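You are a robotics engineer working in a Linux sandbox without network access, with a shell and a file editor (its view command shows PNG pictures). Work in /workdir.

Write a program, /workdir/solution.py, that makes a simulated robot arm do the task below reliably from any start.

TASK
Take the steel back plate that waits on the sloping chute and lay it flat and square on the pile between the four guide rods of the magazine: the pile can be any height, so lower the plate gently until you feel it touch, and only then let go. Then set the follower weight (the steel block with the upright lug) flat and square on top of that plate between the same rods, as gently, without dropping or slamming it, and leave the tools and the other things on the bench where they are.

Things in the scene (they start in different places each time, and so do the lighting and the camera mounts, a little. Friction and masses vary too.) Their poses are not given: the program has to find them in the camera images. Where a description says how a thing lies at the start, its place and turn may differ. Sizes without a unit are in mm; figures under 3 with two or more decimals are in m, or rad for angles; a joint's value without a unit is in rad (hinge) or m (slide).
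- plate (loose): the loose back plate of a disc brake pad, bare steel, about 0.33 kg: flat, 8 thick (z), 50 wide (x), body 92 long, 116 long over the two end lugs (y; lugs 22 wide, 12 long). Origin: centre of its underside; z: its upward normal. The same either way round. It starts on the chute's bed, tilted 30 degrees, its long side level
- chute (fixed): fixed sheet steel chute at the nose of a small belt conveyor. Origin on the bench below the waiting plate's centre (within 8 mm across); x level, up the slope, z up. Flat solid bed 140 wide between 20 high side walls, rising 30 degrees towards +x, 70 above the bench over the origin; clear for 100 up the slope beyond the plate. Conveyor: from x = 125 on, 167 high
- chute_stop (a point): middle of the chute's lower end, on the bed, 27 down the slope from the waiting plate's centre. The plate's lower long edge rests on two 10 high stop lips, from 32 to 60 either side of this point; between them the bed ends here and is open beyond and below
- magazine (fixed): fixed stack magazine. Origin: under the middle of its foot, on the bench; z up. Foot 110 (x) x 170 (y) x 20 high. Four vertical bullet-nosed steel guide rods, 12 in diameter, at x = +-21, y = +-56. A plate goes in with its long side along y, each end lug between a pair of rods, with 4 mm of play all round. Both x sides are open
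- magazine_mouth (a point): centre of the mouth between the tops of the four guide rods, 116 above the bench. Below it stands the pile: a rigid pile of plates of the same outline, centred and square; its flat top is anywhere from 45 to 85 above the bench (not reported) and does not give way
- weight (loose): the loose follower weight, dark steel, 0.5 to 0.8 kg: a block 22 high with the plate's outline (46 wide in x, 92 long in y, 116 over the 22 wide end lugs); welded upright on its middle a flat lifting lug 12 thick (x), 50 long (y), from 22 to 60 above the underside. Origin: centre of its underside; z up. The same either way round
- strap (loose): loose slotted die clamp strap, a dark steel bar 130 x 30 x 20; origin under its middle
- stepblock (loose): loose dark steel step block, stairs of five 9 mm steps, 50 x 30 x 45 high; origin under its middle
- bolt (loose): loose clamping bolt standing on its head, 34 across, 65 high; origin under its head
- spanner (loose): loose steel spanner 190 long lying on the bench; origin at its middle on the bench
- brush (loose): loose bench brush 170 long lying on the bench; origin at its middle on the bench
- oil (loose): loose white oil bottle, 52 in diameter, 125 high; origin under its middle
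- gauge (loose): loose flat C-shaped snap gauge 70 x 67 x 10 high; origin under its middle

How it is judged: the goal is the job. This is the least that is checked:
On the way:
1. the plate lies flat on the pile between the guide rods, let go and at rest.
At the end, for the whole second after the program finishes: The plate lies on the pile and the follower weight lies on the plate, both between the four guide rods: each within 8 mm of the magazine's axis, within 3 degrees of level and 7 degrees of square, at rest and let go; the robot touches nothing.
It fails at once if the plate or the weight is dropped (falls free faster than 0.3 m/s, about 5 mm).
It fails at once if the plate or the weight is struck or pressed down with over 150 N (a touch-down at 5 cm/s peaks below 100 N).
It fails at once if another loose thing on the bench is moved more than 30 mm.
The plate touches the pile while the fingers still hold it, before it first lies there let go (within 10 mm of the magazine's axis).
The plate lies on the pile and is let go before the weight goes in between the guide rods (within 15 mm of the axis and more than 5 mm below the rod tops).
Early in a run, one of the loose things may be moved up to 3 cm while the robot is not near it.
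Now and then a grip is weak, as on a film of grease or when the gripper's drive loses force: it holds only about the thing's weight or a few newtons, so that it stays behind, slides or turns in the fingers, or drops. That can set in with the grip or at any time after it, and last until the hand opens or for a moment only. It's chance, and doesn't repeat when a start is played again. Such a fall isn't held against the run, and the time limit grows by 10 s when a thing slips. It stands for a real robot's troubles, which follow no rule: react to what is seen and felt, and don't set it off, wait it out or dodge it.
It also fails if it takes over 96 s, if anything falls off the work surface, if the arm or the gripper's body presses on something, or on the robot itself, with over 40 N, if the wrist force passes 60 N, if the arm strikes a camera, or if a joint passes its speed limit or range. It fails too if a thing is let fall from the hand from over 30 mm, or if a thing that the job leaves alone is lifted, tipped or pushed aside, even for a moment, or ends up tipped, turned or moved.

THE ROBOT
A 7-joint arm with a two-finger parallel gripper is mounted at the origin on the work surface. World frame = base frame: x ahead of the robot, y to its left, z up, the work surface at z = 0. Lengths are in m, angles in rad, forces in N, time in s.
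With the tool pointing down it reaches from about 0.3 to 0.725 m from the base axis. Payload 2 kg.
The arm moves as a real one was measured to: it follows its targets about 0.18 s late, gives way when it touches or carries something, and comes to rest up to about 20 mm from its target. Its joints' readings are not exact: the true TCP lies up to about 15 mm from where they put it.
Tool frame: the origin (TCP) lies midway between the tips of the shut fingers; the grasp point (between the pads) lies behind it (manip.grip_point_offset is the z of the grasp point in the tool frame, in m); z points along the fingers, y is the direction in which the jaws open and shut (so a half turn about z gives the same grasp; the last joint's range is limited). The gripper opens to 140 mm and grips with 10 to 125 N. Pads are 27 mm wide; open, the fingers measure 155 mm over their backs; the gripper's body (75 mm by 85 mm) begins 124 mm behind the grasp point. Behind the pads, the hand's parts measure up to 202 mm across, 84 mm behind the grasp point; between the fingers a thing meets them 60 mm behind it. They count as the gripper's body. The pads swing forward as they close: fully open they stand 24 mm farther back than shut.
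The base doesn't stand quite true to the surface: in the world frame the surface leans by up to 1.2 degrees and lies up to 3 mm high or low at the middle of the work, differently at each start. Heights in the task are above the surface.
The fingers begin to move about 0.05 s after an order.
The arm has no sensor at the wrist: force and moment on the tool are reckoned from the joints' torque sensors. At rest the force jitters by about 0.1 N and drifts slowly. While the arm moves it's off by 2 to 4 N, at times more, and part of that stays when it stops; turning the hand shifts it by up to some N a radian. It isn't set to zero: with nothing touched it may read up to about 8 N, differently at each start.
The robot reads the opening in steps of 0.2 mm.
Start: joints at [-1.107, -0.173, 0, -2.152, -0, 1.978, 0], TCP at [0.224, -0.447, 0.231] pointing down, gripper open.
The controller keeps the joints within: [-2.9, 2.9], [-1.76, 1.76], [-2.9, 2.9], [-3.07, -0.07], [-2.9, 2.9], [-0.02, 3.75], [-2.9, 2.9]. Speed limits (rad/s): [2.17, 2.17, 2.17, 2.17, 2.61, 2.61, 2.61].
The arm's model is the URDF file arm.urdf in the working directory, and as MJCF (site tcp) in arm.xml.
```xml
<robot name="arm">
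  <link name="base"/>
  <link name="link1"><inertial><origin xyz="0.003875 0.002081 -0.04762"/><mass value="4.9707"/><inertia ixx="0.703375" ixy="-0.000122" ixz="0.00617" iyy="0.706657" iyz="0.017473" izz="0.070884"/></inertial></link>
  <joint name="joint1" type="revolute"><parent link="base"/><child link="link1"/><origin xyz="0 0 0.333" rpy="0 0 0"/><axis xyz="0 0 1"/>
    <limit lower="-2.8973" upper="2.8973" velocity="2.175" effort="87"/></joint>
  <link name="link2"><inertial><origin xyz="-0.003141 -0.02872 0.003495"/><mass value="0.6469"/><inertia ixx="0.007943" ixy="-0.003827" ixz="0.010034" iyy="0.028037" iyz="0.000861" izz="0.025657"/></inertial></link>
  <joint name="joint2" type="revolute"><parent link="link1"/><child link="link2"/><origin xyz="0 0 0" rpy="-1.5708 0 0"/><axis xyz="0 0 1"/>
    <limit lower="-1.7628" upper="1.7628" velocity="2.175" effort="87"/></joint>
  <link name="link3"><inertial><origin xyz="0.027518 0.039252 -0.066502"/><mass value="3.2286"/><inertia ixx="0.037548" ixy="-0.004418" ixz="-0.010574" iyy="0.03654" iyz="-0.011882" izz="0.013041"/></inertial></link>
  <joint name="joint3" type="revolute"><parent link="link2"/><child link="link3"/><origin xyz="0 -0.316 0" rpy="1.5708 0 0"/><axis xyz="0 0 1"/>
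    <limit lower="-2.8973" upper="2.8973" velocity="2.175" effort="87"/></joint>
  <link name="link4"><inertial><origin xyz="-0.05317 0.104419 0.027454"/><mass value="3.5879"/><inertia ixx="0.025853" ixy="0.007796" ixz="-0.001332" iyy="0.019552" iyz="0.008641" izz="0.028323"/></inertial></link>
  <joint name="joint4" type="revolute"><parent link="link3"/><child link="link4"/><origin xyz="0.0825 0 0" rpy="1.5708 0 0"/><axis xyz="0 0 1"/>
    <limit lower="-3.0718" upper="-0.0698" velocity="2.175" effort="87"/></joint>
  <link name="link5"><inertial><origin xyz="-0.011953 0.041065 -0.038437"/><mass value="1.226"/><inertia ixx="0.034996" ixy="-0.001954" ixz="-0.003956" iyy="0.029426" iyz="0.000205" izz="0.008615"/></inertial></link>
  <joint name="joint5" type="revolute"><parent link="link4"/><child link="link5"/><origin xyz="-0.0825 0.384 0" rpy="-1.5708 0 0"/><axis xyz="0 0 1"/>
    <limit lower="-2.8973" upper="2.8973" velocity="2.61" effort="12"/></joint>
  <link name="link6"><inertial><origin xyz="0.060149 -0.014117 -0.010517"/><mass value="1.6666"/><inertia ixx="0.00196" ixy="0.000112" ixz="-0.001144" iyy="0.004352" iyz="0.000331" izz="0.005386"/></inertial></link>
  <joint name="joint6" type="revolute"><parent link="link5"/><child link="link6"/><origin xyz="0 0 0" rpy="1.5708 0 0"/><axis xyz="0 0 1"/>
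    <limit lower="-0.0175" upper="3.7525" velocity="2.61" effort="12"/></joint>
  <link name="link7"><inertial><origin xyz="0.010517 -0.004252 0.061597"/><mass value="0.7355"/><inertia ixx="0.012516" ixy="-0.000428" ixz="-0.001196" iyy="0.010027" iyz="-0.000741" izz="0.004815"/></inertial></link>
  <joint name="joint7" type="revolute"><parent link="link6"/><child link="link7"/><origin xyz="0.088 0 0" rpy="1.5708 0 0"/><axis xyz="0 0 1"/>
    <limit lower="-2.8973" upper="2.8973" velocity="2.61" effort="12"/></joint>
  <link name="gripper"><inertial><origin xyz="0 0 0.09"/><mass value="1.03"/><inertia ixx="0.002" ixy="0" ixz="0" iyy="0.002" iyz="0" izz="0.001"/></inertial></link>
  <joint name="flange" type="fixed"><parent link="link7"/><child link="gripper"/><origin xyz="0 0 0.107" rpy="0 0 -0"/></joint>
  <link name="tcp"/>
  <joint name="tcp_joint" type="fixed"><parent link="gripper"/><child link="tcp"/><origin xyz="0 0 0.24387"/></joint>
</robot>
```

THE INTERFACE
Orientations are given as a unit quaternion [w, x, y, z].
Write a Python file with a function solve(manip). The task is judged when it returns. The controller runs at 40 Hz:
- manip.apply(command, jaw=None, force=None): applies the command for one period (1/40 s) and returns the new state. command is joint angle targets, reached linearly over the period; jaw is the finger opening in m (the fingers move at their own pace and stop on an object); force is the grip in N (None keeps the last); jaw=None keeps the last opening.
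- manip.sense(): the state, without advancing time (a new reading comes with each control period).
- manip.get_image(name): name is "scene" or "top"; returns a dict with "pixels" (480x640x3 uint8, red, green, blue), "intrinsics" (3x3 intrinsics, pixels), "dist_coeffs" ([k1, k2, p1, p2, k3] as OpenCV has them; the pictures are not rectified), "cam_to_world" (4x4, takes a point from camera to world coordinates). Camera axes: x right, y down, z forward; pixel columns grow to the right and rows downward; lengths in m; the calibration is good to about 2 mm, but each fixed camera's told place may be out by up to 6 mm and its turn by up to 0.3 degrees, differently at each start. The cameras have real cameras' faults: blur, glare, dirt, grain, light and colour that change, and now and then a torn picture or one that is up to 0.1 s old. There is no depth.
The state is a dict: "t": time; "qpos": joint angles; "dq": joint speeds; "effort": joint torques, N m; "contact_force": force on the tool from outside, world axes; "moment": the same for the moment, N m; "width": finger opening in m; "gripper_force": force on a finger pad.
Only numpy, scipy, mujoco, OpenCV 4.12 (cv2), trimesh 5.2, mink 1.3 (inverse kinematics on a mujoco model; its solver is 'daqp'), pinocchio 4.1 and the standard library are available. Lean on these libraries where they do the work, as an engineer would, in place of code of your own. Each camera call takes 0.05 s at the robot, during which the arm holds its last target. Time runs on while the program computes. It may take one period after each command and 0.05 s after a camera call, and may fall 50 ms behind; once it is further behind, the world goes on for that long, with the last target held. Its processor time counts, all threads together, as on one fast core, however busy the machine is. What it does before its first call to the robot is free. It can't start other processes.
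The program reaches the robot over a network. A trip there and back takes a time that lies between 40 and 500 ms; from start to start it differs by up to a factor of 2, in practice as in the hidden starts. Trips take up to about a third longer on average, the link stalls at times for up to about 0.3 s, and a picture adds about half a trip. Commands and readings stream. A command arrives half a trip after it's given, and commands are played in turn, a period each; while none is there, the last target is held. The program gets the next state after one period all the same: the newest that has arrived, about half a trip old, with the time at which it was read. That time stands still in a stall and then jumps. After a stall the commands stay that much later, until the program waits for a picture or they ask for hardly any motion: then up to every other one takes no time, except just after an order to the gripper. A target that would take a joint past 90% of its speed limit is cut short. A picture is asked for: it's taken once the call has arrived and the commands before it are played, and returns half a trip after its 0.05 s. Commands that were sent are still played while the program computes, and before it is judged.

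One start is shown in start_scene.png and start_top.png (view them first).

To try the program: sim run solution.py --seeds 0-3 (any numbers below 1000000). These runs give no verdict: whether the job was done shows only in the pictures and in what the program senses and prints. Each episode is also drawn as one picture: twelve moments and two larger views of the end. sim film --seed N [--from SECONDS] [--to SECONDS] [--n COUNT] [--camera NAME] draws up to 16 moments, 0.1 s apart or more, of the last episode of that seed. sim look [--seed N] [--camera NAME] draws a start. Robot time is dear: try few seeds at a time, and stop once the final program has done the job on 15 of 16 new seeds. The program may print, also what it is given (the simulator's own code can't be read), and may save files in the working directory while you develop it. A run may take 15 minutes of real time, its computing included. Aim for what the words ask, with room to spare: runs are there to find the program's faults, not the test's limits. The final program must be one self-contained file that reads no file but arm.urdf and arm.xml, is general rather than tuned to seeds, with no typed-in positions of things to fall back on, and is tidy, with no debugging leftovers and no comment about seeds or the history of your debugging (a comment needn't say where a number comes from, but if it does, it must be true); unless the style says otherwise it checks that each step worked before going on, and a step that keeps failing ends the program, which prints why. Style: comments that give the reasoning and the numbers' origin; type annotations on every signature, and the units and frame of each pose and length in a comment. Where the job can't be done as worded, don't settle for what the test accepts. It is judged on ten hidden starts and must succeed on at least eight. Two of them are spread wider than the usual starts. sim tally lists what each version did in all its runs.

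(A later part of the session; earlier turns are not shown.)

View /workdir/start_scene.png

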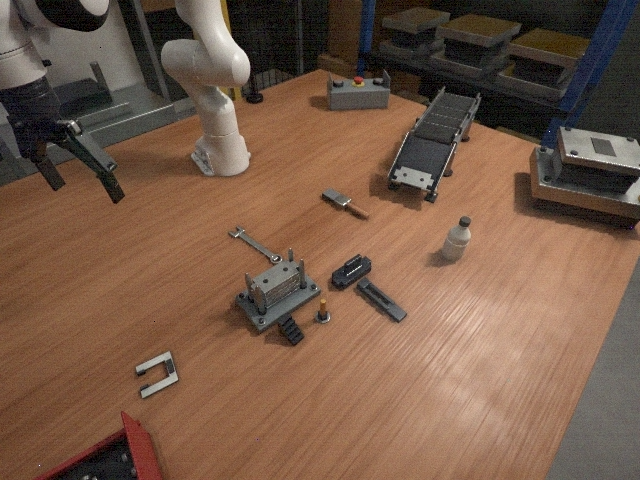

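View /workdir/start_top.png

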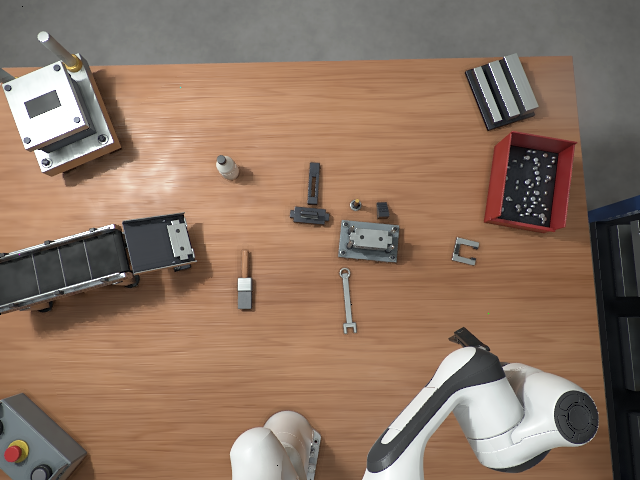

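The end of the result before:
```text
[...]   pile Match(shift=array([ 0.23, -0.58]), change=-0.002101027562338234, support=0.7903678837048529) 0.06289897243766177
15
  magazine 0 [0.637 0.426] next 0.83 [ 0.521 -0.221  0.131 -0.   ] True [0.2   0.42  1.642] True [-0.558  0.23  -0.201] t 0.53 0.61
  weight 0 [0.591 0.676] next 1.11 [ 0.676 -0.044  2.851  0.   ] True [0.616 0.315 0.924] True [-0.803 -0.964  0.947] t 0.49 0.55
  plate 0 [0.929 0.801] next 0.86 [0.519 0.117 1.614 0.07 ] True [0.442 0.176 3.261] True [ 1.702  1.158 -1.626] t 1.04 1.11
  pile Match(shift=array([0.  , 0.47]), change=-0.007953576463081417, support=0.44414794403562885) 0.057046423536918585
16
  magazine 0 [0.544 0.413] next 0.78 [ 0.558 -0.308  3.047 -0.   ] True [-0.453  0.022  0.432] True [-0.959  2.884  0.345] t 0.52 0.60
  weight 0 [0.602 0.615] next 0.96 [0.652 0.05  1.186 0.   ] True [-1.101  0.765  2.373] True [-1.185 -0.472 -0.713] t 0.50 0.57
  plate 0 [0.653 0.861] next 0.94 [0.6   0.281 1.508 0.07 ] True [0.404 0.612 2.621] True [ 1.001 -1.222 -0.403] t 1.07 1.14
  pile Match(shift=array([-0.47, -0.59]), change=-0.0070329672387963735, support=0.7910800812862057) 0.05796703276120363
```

View /tmp/o0.png

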